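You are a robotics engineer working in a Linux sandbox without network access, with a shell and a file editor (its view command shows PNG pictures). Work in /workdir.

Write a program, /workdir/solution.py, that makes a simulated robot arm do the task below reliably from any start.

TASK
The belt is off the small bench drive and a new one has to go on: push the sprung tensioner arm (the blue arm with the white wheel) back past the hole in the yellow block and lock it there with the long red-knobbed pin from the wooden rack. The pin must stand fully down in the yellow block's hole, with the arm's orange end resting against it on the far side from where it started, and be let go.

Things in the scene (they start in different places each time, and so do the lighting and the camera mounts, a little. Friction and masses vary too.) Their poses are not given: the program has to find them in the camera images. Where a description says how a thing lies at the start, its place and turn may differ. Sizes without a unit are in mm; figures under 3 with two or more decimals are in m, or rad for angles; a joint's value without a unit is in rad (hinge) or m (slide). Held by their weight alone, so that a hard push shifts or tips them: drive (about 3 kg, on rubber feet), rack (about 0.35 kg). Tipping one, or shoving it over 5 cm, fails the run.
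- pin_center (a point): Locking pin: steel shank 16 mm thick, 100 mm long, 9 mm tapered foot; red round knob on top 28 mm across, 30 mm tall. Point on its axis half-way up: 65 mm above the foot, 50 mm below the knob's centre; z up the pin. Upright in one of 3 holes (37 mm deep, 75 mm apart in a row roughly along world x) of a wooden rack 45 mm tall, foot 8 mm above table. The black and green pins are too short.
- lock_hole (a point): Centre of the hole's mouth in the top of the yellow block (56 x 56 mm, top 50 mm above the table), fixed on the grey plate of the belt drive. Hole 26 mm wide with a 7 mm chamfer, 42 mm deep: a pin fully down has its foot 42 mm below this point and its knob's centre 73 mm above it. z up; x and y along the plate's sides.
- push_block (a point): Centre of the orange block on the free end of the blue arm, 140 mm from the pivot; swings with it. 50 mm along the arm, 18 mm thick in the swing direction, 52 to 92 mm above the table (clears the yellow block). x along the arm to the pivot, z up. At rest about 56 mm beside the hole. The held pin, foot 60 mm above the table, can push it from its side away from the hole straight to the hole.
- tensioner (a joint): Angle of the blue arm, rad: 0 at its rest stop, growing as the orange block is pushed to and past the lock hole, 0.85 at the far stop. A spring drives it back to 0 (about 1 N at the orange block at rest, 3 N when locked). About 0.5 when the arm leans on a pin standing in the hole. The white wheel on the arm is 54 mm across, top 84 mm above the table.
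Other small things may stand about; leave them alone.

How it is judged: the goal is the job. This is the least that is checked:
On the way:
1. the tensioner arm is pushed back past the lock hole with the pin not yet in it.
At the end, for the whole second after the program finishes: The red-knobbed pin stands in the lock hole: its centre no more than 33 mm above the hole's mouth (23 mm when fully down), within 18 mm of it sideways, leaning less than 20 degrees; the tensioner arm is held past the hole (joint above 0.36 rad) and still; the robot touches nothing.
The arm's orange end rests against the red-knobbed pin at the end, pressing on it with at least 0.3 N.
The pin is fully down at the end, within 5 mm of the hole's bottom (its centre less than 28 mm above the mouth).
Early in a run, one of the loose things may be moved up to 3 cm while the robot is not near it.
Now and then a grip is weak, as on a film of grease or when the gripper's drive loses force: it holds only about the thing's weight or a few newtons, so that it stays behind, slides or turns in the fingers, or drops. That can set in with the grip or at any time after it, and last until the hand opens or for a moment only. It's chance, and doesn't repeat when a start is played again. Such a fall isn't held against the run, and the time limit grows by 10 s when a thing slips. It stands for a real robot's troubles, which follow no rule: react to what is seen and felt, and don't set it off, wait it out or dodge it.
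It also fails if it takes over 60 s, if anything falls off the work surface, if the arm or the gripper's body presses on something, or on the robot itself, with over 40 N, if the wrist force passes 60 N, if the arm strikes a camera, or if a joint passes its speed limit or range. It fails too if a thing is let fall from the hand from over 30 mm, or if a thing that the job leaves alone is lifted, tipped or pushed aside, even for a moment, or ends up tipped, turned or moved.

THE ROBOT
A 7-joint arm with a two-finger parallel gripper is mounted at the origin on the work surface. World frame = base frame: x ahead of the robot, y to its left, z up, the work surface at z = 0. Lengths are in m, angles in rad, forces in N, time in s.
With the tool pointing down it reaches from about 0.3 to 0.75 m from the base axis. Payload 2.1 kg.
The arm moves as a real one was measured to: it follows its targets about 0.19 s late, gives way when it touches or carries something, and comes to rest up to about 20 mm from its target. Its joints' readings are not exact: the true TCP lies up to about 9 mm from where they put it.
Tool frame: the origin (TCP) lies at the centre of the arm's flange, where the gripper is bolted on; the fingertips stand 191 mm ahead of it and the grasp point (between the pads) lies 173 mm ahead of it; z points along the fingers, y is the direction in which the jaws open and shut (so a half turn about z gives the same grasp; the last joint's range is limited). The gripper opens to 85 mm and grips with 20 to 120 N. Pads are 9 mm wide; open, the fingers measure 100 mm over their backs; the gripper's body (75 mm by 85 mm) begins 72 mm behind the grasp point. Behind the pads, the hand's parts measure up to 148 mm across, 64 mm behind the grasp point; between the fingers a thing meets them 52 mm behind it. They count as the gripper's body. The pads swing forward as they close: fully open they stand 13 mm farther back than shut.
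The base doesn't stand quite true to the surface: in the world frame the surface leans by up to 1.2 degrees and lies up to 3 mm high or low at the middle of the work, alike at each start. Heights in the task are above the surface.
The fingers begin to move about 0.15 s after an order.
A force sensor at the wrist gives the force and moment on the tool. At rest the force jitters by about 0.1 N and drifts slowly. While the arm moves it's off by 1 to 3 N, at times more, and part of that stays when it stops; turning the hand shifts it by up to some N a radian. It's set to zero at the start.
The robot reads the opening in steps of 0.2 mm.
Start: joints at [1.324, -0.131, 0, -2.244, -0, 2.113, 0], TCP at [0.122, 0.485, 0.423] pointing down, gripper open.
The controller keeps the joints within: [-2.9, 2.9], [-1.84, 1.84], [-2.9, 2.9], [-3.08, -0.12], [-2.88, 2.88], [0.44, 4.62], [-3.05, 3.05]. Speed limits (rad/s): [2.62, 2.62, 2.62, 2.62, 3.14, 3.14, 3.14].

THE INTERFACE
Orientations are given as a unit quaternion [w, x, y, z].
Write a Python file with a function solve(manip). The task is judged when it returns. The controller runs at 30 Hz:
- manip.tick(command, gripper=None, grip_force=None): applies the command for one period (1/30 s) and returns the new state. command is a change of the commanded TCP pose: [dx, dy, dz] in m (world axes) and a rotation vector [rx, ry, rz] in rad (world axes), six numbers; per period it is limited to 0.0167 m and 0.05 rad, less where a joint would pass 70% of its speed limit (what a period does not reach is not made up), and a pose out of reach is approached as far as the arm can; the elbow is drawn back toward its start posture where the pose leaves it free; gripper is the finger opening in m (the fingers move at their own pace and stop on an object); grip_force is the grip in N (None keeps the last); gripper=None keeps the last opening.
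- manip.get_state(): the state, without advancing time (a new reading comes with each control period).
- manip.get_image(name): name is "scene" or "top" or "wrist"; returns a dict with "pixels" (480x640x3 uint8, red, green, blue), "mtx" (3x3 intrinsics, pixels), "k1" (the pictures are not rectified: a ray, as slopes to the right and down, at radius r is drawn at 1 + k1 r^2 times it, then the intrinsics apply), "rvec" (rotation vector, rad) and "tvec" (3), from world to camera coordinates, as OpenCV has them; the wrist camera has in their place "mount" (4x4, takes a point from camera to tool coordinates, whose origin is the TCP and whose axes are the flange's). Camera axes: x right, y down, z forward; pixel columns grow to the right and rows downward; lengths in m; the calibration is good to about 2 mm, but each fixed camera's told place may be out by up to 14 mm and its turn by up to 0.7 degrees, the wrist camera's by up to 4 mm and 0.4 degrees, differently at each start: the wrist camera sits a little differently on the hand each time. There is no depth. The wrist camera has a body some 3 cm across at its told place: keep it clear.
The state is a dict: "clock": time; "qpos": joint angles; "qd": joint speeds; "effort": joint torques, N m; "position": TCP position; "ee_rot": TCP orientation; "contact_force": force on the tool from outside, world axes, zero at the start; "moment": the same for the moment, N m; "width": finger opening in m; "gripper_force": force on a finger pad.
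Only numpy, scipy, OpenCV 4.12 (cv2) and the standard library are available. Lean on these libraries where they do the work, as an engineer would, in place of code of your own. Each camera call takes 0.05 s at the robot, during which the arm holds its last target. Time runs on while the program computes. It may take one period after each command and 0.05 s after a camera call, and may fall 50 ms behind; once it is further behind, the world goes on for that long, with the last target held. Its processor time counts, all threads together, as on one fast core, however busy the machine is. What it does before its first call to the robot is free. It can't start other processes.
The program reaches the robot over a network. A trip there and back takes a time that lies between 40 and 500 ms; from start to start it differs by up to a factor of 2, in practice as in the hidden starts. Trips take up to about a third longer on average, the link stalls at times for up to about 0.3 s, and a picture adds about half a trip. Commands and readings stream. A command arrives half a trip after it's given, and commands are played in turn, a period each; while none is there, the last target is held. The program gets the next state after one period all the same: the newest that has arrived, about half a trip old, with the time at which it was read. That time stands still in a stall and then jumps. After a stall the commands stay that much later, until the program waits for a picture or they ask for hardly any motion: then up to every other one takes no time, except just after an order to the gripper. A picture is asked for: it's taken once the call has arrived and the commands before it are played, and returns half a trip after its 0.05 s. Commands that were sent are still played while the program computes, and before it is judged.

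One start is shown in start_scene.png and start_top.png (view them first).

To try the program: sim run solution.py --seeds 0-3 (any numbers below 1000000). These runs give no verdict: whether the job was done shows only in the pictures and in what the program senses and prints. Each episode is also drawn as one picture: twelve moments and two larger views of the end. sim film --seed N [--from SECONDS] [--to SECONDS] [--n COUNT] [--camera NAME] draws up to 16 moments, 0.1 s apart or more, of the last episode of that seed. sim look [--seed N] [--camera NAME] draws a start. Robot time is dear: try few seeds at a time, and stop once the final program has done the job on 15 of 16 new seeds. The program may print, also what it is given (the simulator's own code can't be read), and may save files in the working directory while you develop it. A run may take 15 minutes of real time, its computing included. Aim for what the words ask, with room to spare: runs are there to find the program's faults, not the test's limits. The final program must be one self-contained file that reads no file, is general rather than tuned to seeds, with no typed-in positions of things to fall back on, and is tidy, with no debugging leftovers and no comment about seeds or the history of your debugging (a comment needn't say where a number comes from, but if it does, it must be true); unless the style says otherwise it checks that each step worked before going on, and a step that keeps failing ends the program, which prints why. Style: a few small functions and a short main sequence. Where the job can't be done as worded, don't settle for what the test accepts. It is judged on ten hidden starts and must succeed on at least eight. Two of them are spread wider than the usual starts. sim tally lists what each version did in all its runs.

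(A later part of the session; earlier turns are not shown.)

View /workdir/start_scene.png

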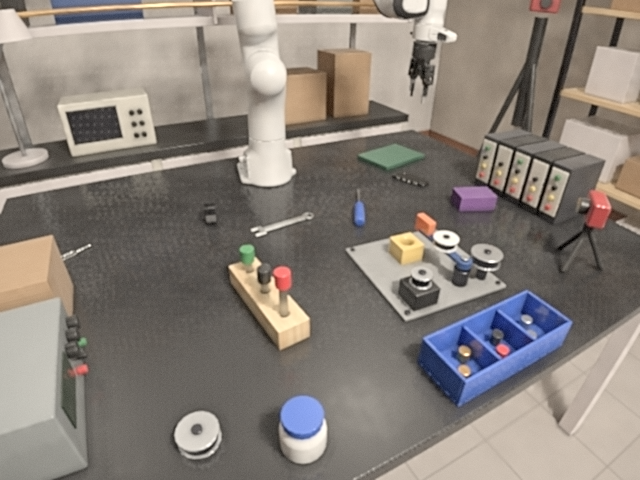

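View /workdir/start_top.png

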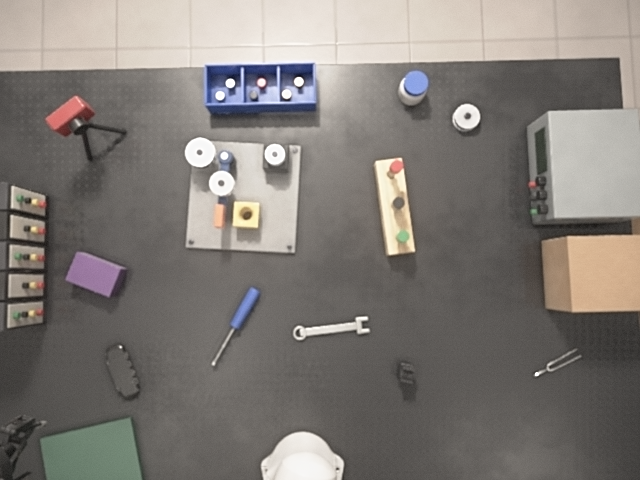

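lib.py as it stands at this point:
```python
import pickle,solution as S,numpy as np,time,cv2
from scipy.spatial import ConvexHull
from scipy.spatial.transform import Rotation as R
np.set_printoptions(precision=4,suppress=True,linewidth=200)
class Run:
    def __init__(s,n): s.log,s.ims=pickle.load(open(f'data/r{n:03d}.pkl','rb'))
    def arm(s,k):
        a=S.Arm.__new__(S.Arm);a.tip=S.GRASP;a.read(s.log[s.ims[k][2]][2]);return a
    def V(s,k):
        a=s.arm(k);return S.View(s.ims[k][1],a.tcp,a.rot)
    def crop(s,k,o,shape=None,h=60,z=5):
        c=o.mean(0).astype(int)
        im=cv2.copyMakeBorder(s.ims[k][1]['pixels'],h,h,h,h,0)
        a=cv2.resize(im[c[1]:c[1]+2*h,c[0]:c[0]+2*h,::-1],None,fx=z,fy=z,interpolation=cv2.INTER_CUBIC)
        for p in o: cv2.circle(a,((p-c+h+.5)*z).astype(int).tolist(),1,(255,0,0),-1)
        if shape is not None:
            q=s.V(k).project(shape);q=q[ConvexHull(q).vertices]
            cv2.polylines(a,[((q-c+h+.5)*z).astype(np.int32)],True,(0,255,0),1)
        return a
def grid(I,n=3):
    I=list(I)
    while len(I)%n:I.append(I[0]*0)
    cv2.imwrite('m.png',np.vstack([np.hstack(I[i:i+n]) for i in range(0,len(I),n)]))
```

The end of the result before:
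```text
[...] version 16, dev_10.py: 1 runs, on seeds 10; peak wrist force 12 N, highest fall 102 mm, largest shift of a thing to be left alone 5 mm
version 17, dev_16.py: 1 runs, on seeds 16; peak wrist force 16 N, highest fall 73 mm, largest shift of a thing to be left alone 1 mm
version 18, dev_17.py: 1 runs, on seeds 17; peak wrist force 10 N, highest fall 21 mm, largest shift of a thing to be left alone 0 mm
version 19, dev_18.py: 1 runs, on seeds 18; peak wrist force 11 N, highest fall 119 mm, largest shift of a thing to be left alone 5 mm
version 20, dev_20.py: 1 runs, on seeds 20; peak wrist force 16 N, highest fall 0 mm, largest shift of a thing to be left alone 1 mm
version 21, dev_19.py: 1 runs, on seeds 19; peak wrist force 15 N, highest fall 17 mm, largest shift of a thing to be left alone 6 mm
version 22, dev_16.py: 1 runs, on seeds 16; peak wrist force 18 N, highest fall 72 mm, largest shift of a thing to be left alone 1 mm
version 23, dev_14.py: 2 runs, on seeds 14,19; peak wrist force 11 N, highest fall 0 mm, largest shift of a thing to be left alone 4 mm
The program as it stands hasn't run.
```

```bash
cd /workdir && ls -lt data | head -8; ls *.png; sim tally --help 2>&1 | head; sed -n 325,336p solution.py; cat > t1.py <<'E'
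from lib import *
import sys
for n in map(int,sys.argv[1:]):
    r=Run(n)
    print('run',n,[ (k,round(r.log[i[2]][2]['clock'],1)) for k,i in enumerate(r.ims)])
    for c,k,s in r.log[::8]:
        rot=R.from_quat(s['ee_rot'],scalar_first=True);p=s['position']+rot.apply([0,0,.288])
        print(f"{s['clock']:.1f}",(p*1e3).round(1),np.round(s['contact_force'],1),np.round(s['moment'],2),round(s['width'],4))
E
python3 t1.py 28
```

```text
total 387924
-rw-r--r-- 1 agent agent 17361324 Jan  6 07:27 r029.pkl
-rw-r--r-- 1 agent agent  9701208 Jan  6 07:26 r028.pkl
-rw-r--r-- 1 agent agent 14757381 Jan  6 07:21 r027.pkl
-rw-r--r-- 1 agent agent 13663320 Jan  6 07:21 r026.pkl
-rw-r--r-- 1 agent agent 11697696 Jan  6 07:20 r025.pkl
-rw-r--r-- 1 agent agent 14795227 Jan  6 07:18 r024.pkl
-rw-r--r-- 1 agent agent 14795511 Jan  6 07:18 r023.pkl
m.png
m1.png
m2.png
start_scene.png
start_top.png
usage: sim tally [-h] [program]

positional arguments:
  program

options:
  -h, --help  show this help message and exit


def shank_score(view, knob, ups):
    """For each direction in `ups`: how well a shank under the knob lies on edges in the picture."""
    ups = ups[:, None]
    side = unit(np.cross(ups, knob - view.eye))
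    front = np.cross(ups, side)
    front *= np.sign(np.sum(front * (view.eye - knob), axis=-1, keepdims=True))
    axis = knob - np.linspace(0.02, 0.106, 18)[:, None] * ups
    arc = np.linspace(-1, 1, 7)[:, None]
    foot = knob - KNOB_TO_FOOT * ups + 0.005 * (np.cos(arc) * front + np.sin(arc) * side)
    score = 0
run 28 [(0, 0.5), (1, 4.6), (2, 5.1), (3, 6.8), (4, 8.9), (5, 10.1), (6, 15.6), (7, 17.1), (8, 21.2), (9, 29.3)]
0.0 [121.9 483.8 132.8] [0. 0. 0.] [-0.    0.01 -0.  ] 0.0855
0.7 [121.9 483.8 132.8] [-0.1  0.1  0. ] [-0.    0.01  0.  ] 0.0855
0.9 [122.6 482.4 131.8] [-0.2  0.6  0.1] [ 0.05  0.03 -0.  ] 0.0855
1.2 [141.6 450.6 124.8] [-0.8 -0.  -1.4] [ 0.13  0.04 -0.  ] 0.0855
1.5 [189.  378.2 124.5] [ 0.7 -0.4  0.5] [ 0.07 -0.02 -0.  ] 0.0855
1.7 [239.8 290.8 123.6] [ 1.2 -0.6 -0.7] [ 0.01 -0.03  0.01] 0.0855
2.0 [289.6 190.5 121. ] [1.8 0.5 1. ] [0.02 0.01 0.  ] 0.0855
2.3 [331.6  96.8 116.9] [ 0.9  0.3 -0.2] [-0.   -0.03  0.  ] 0.0855
2.4 [353.4  41.6 116.9] [-0.5 -1.3 -1.7] [-0.02  0.01  0.  ] 0.0855
2.8 [407.1 -68.8 115.7] [ 1.5 -2.4 -0.2] [-0.17 -0.01  0.01] 0.0855
3.1 [ 441.  -119.9  114.5] [ 1.8 -0.2  0.1] [0.1  0.03 0.01] 0.0855
3.3 [ 481.6 -201.9  115.7] [ 1.  -0.2 -0.1] [-0.11  0.01  0.  ] 0.0855
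3.6 [ 512.4 -259.9  107.7] [ 1.6 -1.7  0.5] [-0.05 -0.02  0.  ] 0.0855
3.9 [ 519.1 -266.6  102.3] [ 0.5 -0.6 -0.3] [0.08 0.01 0.01] 0.0855
4.1 [ 521.1 -265.8  102.3] [ 0.4 -1.4 -0.1] [0.04 0.   0.02] 0.0855
5.1 [ 524.2 -262.6  100.5] [ 0.8 -1.1  0. ] [0.03 0.   0.01] 0.0855
5.4 [ 524.1 -262.7  100.3] [ 1.1 -0.8 -0.2] [ 0.05 -0.    0.01] 0.0818
5.7 [ 506.4 -273.4   89.6] [ 0.4 -1.1  0.8] [ 0.06 -0.05  0.01] 0.0599
5.9 [ 475.9 -291.7   62.7] [-1.3 -0.7 -0.7] [-0.04  0.02  0.01] 0.0599
6.2 [ 466.7 -292.9   55.3] [ 0.5 -1.3 -0.4] [ 0.02 -0.03  0.01] 0.0599
6.5 [ 469.4 -290.4   57.9] [ 0.8 -1.1  0. ] [ 0.02 -0.03  0.  ] 0.0599
7.0 [ 468.9 -290.6   57.4] [ 0.7 -1.   0. ] [ 0.01 -0.02  0.01] 0.0599
7.3 [ 468.8 -288.7   53.5] [ 0.9 -1.7 -0.2] [ 0.01 -0.03  0.01] 0.0599
7.5 [ 465.  -286.2   44.1] [ 0.9 -1.1  0.1] [ 0.02 -0.03  0.01] 0.0599
7.8 [ 462.8 -287.3   32.5] [ 0.6 -1.8  0.2] [0.02 0.01 0.01] 0.0599
8.1 [ 463.9 -289.8   13.6] [ 0.4 -1.4  0.3] [ 0.03 -0.02  0.01] 0.0599
8.3 [ 465.  -289.7    1.3] [ 0.1 -1.2 -0.2] [ 0.03 -0.03  0.01] 0.0599
8.9 [ 465.8 -289.8    0.6] [ 0.5 -1.  -0.1] [ 0.02 -0.02  0.01] 0.0599
9.1 [ 465.9 -289.7    0.5] [ 0.5 -0.9 -0.2] [ 0.02 -0.01  0.01] 0.0599
9.4 [ 466.  -289.6    0.4] [-0.2  2.   8.1] [ 1.31  0.17 -0.  ] 0.0269
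9.7 [ 466.7 -289.1    0.8] [ 0.4 -0.4  2.5] [0.23 0.05 0.01] 0.0252
10.2 [ 466.8 -289.1    0.8] [ 0.4 -0.5  3.2] [0.27 0.13 0.01] 0.0252
10.5 [ 466.8 -289.2    0.9] [0.5 0.2 1.4] [0.44 0.07 0.01] 0.0252
10.8 [ 467.5 -291.4    4. ] [ 0.2  0.4 -2.5] [0.29 0.2  0.02] 0.0252
11.0 [ 467.6 -292.9   22.5] [-0.2 -0.9 -1.8] [0.17 0.29 0.01] 0.0252
11.3 [ 469.4 -293.1   37.3] [ 0.9 -0.7 -0.9] [ 0.03 -0.    0.  ] 0.0252
11.6 [ 468.9 -292.2   38. ] [ 0.7 -1.  -1.6] [ 0.04 -0.01  0.01] 0.0252
11.8 [ 468.2 -291.9   52.5] [ 1.2 -1.5 -3.1] [ 0.02 -0.    0.01] 0.0252
12.1 [ 471.  -292.5  100.8] [ 0.2 -0.4 -0.1] [ 0.02 -0.    0.01] 0.0252
12.4 [ 470.7 -290.9  115.3] [ 0.3 -1.1 -2.3] [-0.03  0.04  0.01] 0.0252
12.6 [ 473.3 -266.7  111.5] [ 0.9 -2.2 -2.7] [-0.14  0.    0.01] 0.0252
12.9 [ 473.2 -194.7  111.5] [ 1.6 -2.9 -1.4] [-0.05 -0.03  0.01] 0.0252
13.2 [ 467.4 -107.2  114.8] [ 2.6  0.5 -2.4] [ 0.03 -0.04  0.02] 0.0252
13.4 [460.7 -22.6 115.7] [ 0.1 -0.3 -1. ] [ 0.03 -0.04  0.01] 0.0252
13.7 [454.8  55.8 115.4] [ 2.1 -1.4 -0.4] [ 0.05 -0.08  0.01] 0.0252
14.0 [442.2 139.6 116.6] [ 1.1 -0.3 -1.8] [ 0.05 -0.01  0.01] 0.0252
14.2 [436.4 225.3 119.9] [ 1.4 -0.5 -1.4] [ 0.06 -0.    0.  ] 0.0252
14.5 [435.8 302.9 119.1] [0.1 0.2 0.1] [0.13 0.01 0.01] 0.0252
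14.8 [435.7 353.8 115.7] [ 0.5  0.2 -0.9] [ 0.13 -0.01  0.01] 0.0252
15.0 [438.  361.7 114.4] [ 0.8 -0.2 -1.5] [ 0.04 -0.04  0.01] 0.0252
15.7 [440.5 359.7 114.3] [ 0.8 -0.8 -1.4] [ 0.04 -0.02  0.01] 0.0252
16.0 [441.7 359.1 114.7] [ 0.  -1.2 -1.9] [0.06 0.05 0.01] 0.0252
16.2 [465.5 354.  118.3] [ 0.2 -0.7 -2.6] [ 0.02 -0.03  0.01] 0.0252
16.5 [485.  351.5 114.3] [ 1.3 -1.8 -1.6] [ 0.01 -0.1   0.01] 0.0252
16.8 [483.8 354.6 113.9] [ 0.7 -1.1 -1.5] [ 0.05 -0.03  0.01] 0.0252
17.3 [485.2 353.3 113.9] [ 0.6 -1.  -1.5] [ 0.04 -0.03  0.01] 0.0252
17.6 [484.3 353.9 113.7] [ 0.5 -1.5 -1.9] [ 0.02 -0.05  0.01] 0.0252
17.8 [477.8 358.7 111.9] [ 0.7 -0.6 -1.4] [ 0.09 -0.04  0.01] 0.0252
18.1 [469.5 351.1 100.2] [ 0.6 -0.9 -1.7] [ 0.07 -0.03  0.01] 0.0252
18.4 [472.2 347.7  80.7] [ 1.1 -1.8 -1.4] [ 0.04 -0.07  0.  ] 0.0252
18.6 [474.9 353.8  59.9] [ 0.9 -1.7 -2.2] [ 0.09 -0.07  0.01] 0.0252
18.9 [476.4 355.3  54.5] [ 0.7 -0.7 -1.3] [ 0.09 -0.08  0.01] 0.0252
19.2 [479.6 353.4  55.2] [ 0.3 -0.9 -1.8] [ 0.08 -0.06  0.01] 0.0252
19.4 [484.5 347.8  56.8] [ 0.6 -0.9 -1.4] [ 0.11 -0.07  0.01] 0.0252
19.7 [484.1 334.3  60.1] [ 1.9  0.7 -2.3] [ 0.62 -0.23  0.  ] 0.0252
20.0 [478.7 322.   61.4] [ 1.6  1.1 -1.5] [ 0.71 -0.32  0.01] 0.0252
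20.2 [471.6 305.9  60.5] [ 2.   1.5 -1.1] [ 0.82 -0.26  0.01] 0.0252
20.5 [466.1 291.8  60.3] [ 1.4  1.9 -1.8] [ 0.94 -0.16 -0.  ] 0.0252
20.8 [465.2 282.3  60.6] [ 0.8  1.3 -1.7] [ 0.94 -0.05  0.  ] 0.0252
21.3 [465.2 281.7  60.6] [ 0.7  1.6 -1.4] [ 0.93 -0.02 -0.01] 0.0252
21.6 [465.3 280.8  60.4] [ 0.3  1.9 -0.8] [ 1.02  0.05 -0.  ] 0.0252
21.8 [465.3 273.4  55.1] [ 0.4  1.7 -1.2] [ 1.04  0.08 -0.01] 0.0252
22.1 [464.5 267.   49.4] [ 0.3  1.9 -1.4] [ 1.1   0.12 -0.01] 0.0252
22.4 [464.6 265.4  49. ] [ 0.3  1.7 -1. ] [ 1.08  0.16 -0.  ] 0.0252
22.6 [464.7 265.6  48.6] [ 0.2  2.  -0.7] [ 1.08  0.2  -0.  ] 0.0252
22.9 [464.1 265.3  44.4] [ 0.4  1.5 -0.4] [ 1.09  0.15 -0.  ] 0.0252
23.2 [463.2 264.8  34.9] [ 0.3  2.9 -0.6] [ 1.27  0.25 -0.  ] 0.0252
23.4 [463.8 265.2  27. ] [ 0.2  2.7 -0.7] [ 1.27  0.24 -0.  ] 0.0252
23.7 [463.8 265.3  26. ] [ 0.   2.4 -0.6] [ 1.19  0.3  -0.01] 0.0252
24.0 [464.3 265.5  22.4] [ 0.3  2.4 -0.4] [ 1.16  0.22 -0.  ] 0.0252
24.2 [463.9 266.2  19. ] [ 0.5  1.6 -1. ] [ 0.96  0.1  -0.  ] 0.0252
24.5 [463.  269.1  19.1] [ 0.4  1.1 -2.2] [0.93 0.06 0.  ] 0.0252
24.8 [462.8 274.4  19.8] [ 0.3  1.  -1.7] [0.88 0.23 0.  ] 0.0252
25.0 [463.1 276.1  19.5] [-0.4 -1.4 -0.2] [-0.12  0.34  0.01] 0.0252
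25.3 [463.2 275.8  19.3] [-0.3  0.5 -0.9] [0.57 0.35 0.  ] 0.0252
25.6 [462.8 275.6  18.4] [ 0.2  1.3 -0.8] [ 0.91  0.08 -0.  ] 0.0252
25.8 [462.7 275.5  13.3] [ 0.4  1.1 -0.7] [0.95 0.1  0.01] 0.0252
26.1 [463.1 275.7   4.8] [ 0.1  1.7 -0.9] [ 0.85  0.13 -0.01] 0.0252
26.4 [463.8 276.1   4.6] [-1.5 -1.1  5.9] [-0.02  0.78  0.02] 0.0252
26.6 [464.  276.    4.4] [ 0.7 -0.5 -0.1] [ 0.18 -0.08  0.01] 0.0313
26.9 [465.3 274.7   4.7] [ 0.8 -0.8 -0.1] [ 0.04 -0.02  0.01] 0.0575
27.2 [465.4 274.7   4.7] [ 0.5 -1.  -0.2] [ 0.05 -0.03  0.02] 0.085
27.4 [468.8 276.6   7.3] [ 0.7 -0.6 -0. ] [0.03 0.01 0.01] 0.085
27.7 [474.7 280.1  28.9] [ 1.5 -1.2 -0.4] [ 0.04 -0.02  0.02] 0.085
28.0 [475.9 280.9  62. ] [ 1.6 -1.3  0.6] [ 0.03 -0.01  0.01] 0.085
28.2 [483.7 276.6  78.7] [-0.5 -0.6 -1.6] [0.06 0.08 0.01] 0.085
28.5 [515.7 263.1  99.4] [ 1.4 -1.2  0.7] [-0.02 -0.09  0.01] 0.085
28.8 [520.4 261.9  97.1] [ 0.9 -1.5 -0.5] [ 0.04 -0.01  0.01] 0.085
```

```bash
cd /workdir && sim film --seed 19 --from 8.5 --to 12.3 --n 12 --camera top; sim film --help
```

```bash
cd /workdir && python3 t1.py 29 | awk '$1>19 && $1<34 || NR==1'
```

```text
picture: /workdir/pics/part_3_19.png
usage: sim film [-h] [--seed SEED] [--from START] [--to STOP] [--n N]
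                [--camera CAMERA]

options:
  -h, --help       show this help message and exit
  --seed SEED
  --from START
  --to STOP
  --n N
  --camera CAMERA
```

```text
run 29 [(0, 0.4), (1, 5.1), (2, 6.9), (3, 9.7), (4, 11.0), (5, 15.1), (6, 15.6), (7, 17.1), (8, 17.5), (9, 21.7), (10, 31.1), (11, 33.7), (12, 35.5), (13, 37.4), (14, 40.3), (15, 43.2), (16, 45.9), (17, 47.2)]
19.1 [515.4  32.1  60.4] [-0.   0.1 -2.4] [-0.01 -0.02 -0.  ] 0.0248
19.4 [516.3  32.8  58. ] [-0.1  0.1 -1.6] [-0.   -0.01 -0.01] 0.0248
19.6 [516.8  31.3  58.1] [-0.4  0.8 -1.7] [ 0.02 -0.01 -0.  ] 0.0248
19.9 [518.4  22.8  58.5] [ 0.4  1.2 -1. ] [-0.    0.01 -0.  ] 0.0248
20.1 [524.1  12.1  60. ] [-1.3  1.9 -1.7] [0.49 0.35 0.  ] 0.0248
20.4 [535.9  -1.2  59.5] [-2.   2.4 -1.4] [0.61 0.51 0.01] 0.0248
20.7 [545.8 -17.7  58.1] [-0.7  2.4 -1.3] [0.82 0.45 0.  ] 0.0248
21.0 [553.5 -32.6  57.9] [-1.1  2.8 -2.3] [0.85 0.52 0.01] 0.0248
21.2 [555.  -38.7  57.8] [-1.8  2.9 -2. ] [0.83 0.57 0.01] 0.0248
21.8 [554.1 -38.9  58.1] [-1.4  2.6 -1.6] [0.78 0.61 0.01] 0.0248
22.1 [555.8 -41.   58. ] [-1.9  2.8 -1.1] [0.81 0.66 0.02] 0.0248
22.3 [555.5 -46.5  51.9] [-2.1  2.   0.7] [0.8  0.71 0.01] 0.0248
22.6 [553.7 -48.6  46.8] [-2.1  2.1 -1.2] [ 0.69  0.8  -0.  ] 0.0248
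22.9 [555.3 -48.7  46.5] [-2.6  1.8 -1.5] [ 0.54  0.96 -0.01] 0.0248
23.1 [557.8 -49.1  46.4] [-3.1  1.9 -1.8] [ 0.54  0.99 -0.  ] 0.0248
23.4 [558.5 -48.8  46.5] [-2.7  1.5 -1.7] [ 0.52  0.94 -0.  ] 0.0248
23.7 [558.8 -47.7  46.6] [-2.6  1.8 -1.8] [0.51 0.95 0.  ] 0.0248
23.9 [558.8 -47.1  46.5] [-2.6  1.5 -1.1] [0.58 0.86 0.01] 0.0248
24.2 [556.6 -46.1  41.9] [-2.3  2.8 -1.2] [ 0.69  0.72 -0.01] 0.0248
24.5 [556.6 -45.9  31.3] [-2.5  2.8 -0.7] [ 0.66  0.75 -0.01] 0.0248
24.7 [557.6 -45.9  22.6] [-2.9  2.5 -1. ] [ 0.68  0.9  -0.01] 0.0248
25.0 [557.7 -45.9  21.8] [-3.2  2.7 -0.9] [ 0.73  1.02 -0.01] 0.0248
25.3 [557.9 -45.6  21.4] [-3.6  2.4 -1. ] [ 0.6   1.22 -0.01] 0.0248
25.5 [558.2 -44.2  20.1] [-3.4  2.  -1.4] [ 0.53  1.07 -0.  ] 0.0248
25.8 [557.8 -42.1  17.3] [-3.4  1.8 -0.8] [0.44 1.   0.  ] 0.0248
26.1 [557.2 -40.7  15. ] [-2.7  1.1 -0.7] [ 0.31  0.88 -0.  ] 0.0248
26.3 [555.5 -39.4  15.4] [-1.6  0.7 -2.5] [0.19 0.61 0.01] 0.0248
26.6 [553.9 -39.   18.1] [-1.6  1.6 -2.2] [ 0.29  0.67 -0.01] 0.0248
26.9 [553.3 -38.6  19.2] [-1.4 -0.8 -1.5] [-0.28  0.43  0.01] 0.0248
27.1 [553.1 -38.1  19.1] [ 0.1 -2.3 -0.6] [-0.98 -0.08 -0.02] 0.0248
27.4 [551.8 -38.1  16.6] [ 0.9 -4.3  0. ] [-1.75 -0.31 -0.04] 0.0248
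27.7 [551.3 -38.1  11.7] [ 2.8 -5.   1.4] [-1.93 -0.92 -0.06] 0.0248
27.9 [551.7 -37.9   7.7] [ 3.8 -6.5  1.5] [-2.38 -1.5  -0.11] 0.0248
28.2 [552.1 -37.6   6.3] [ 4.8 -7.6  4.9] [-2.78 -1.63 -0.15] 0.0248
28.5 [550.1 -36.3   7. ] [ 0.3 -1.7 -0.1] [-0.1   0.05 -0.02] 0.0308
28.7 [537.7 -19.6   9.1] [-0.3  1.1 -0.2] [0.05 0.07 0.01] 0.0571
29.0 [536.3 -18.9   9.8] [ 0.1 -0.2 -0.3] [-0.03  0.05 -0.  ] 0.085
29.3 [534.8 -18.7  12.3] [ 0.1 -0.1 -0.7] [-0.01  0.03 -0.01] 0.085
29.5 [531.6 -18.2  37.5] [-0.4 -0.9 -0.6] [-0.01  0.06 -0.01] 0.085
29.8 [531.8 -17.8  68.9] [ 0.1  1.1 -0.5] [-0.03  0.05  0.  ] 0.085
30.1 [535.1 -17.2  84.6] [-1.3  0.6 -1.6] [-0.04  0.15 -0.01] 0.085
30.3 [564.6  -9.1 105.4] [-0.1 -0.1  0.6] [ 0.   -0.01  0.  ] 0.085
30.6 [579.9  -5.3 104.7] [ 0.1 -0.1 -0.1] [0.   0.03 0.01] 0.085
31.2 [580.1  -5.3 103.9] [-0.1  0.6  0.2] [-0.02  0.05 -0.01] 0.085
31.5 [580.1  -5.3 103.9] [-0.   0.4  0.2] [-0.02  0.05 -0.  ] 0.085
31.8 [580.1  -5.3 103.9] [0.1 0.2 0.1] [-0.01  0.05 -0.01] 0.085
32.0 [580.1  -5.3 103.9] [-0.1  0.3  0.2] [-0.02  0.05 -0.02] 0.085
32.3 [580.1  -5.3 104.8] [ 0.1  0.6 -0.1] [-0.01  0.06 -0.  ] 0.085
32.6 [583.2  -2.8 115.8] [-0.5  0.3 -1.7] [-0.08  0.1  -0.01] 0.085
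32.8 [604.7  17.1 161.4] [ 0.  -0.2 -0.5] [ 0.01 -0.   -0.  ] 0.085
33.1 [615.5  24.7 175.6] [-0.   0.6 -0.1] [-0.01  0.04 -0.  ] 0.085
33.4 [615.2  24.8 170. ] [-0.4  0.4 -0.4] [-0.01  0.04 -0.  ] 0.085
33.9 [616.1  24.8 170.7] [-0.2  0.1 -0.2] [-0.03  0.04 -0.  ] 0.085
```

View /workdir/pics/part_3_19.png

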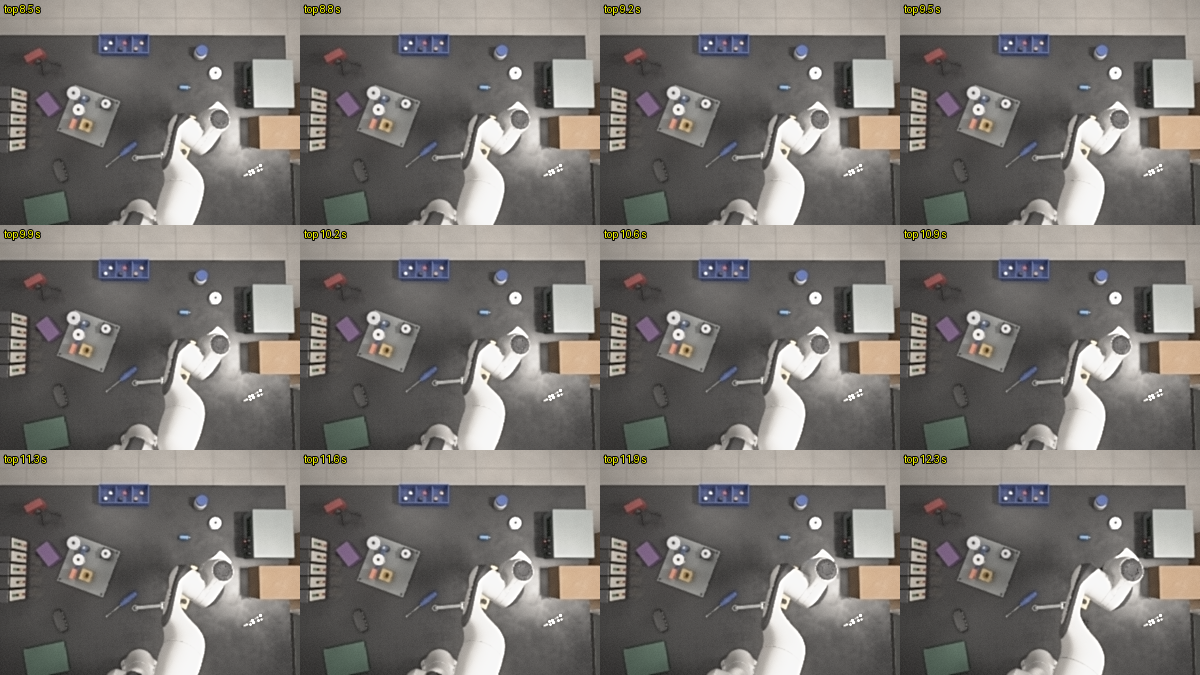

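```bash
cd /workdir && sim film --seed 19 --from 8.9 --to 11.4 --n 12 --camera wrist; sim tally dev_14.py | head -40
```

```text
picture: /workdir/pics/part_4_19.png
versions 1-11: 18 runs
version 12, dev_10.py: 1 runs, on seeds 10; peak wrist force 10 N, highest fall 102 mm, largest shift of a thing to be left alone 4 mm
version 13, dev_14.py: 1 runs, on seeds 14; peak wrist force 13 N, highest fall 0 mm, largest shift of a thing to be left alone 0 mm
version 14, dev_17.py: 1 runs, on seeds 17; peak wrist force 12 N, highest fall 21 mm, largest shift of a thing to be left alone 0 mm
version 15, dev_16.py: 1 runs, on seeds 16; peak wrist force 18 N, highest fall 72 mm, largest shift of a thing to be left alone 1 mm
version 16, dev_10.py: 1 runs, on seeds 10; peak wrist force 12 N, highest fall 102 mm, largest shift of a thing to be left alone 5 mm
version 17, dev_16.py: 1 runs, on seeds 16; peak wrist force 16 N, highest fall 73 mm, largest shift of a thing to be left alone 1 mm
version 18, dev_17.py: 1 runs, on seeds 17; peak wrist force 10 N, highest fall 21 mm, largest shift of a thing to be left alone 0 mm
version 19, dev_18.py: 1 runs, on seeds 18; peak wrist force 11 N, highest fall 119 mm, largest shift of a thing to be left alone 5 mm
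version 20, dev_20.py: 1 runs, on seeds 20; peak wrist force 16 N, highest fall 0 mm, largest shift of a thing to be left alone 1 mm
version 21, dev_19.py: 1 runs, on seeds 19; peak wrist force 15 N, highest fall 17 mm, largest shift of a thing to be left alone 6 mm
version 22, dev_16.py: 1 runs, on seeds 16; peak wrist force 18 N, highest fall 72 mm, largest shift of a thing to be left alone 1 mm
version 23, dev_14.py: 2 runs, on seeds 14,19; peak wrist force 11 N, highest fall 0 mm, largest shift of a thing to be left alone 4 mm
The program as it stands hasn't run.
```

View /workdir/pics/part_4_19.png

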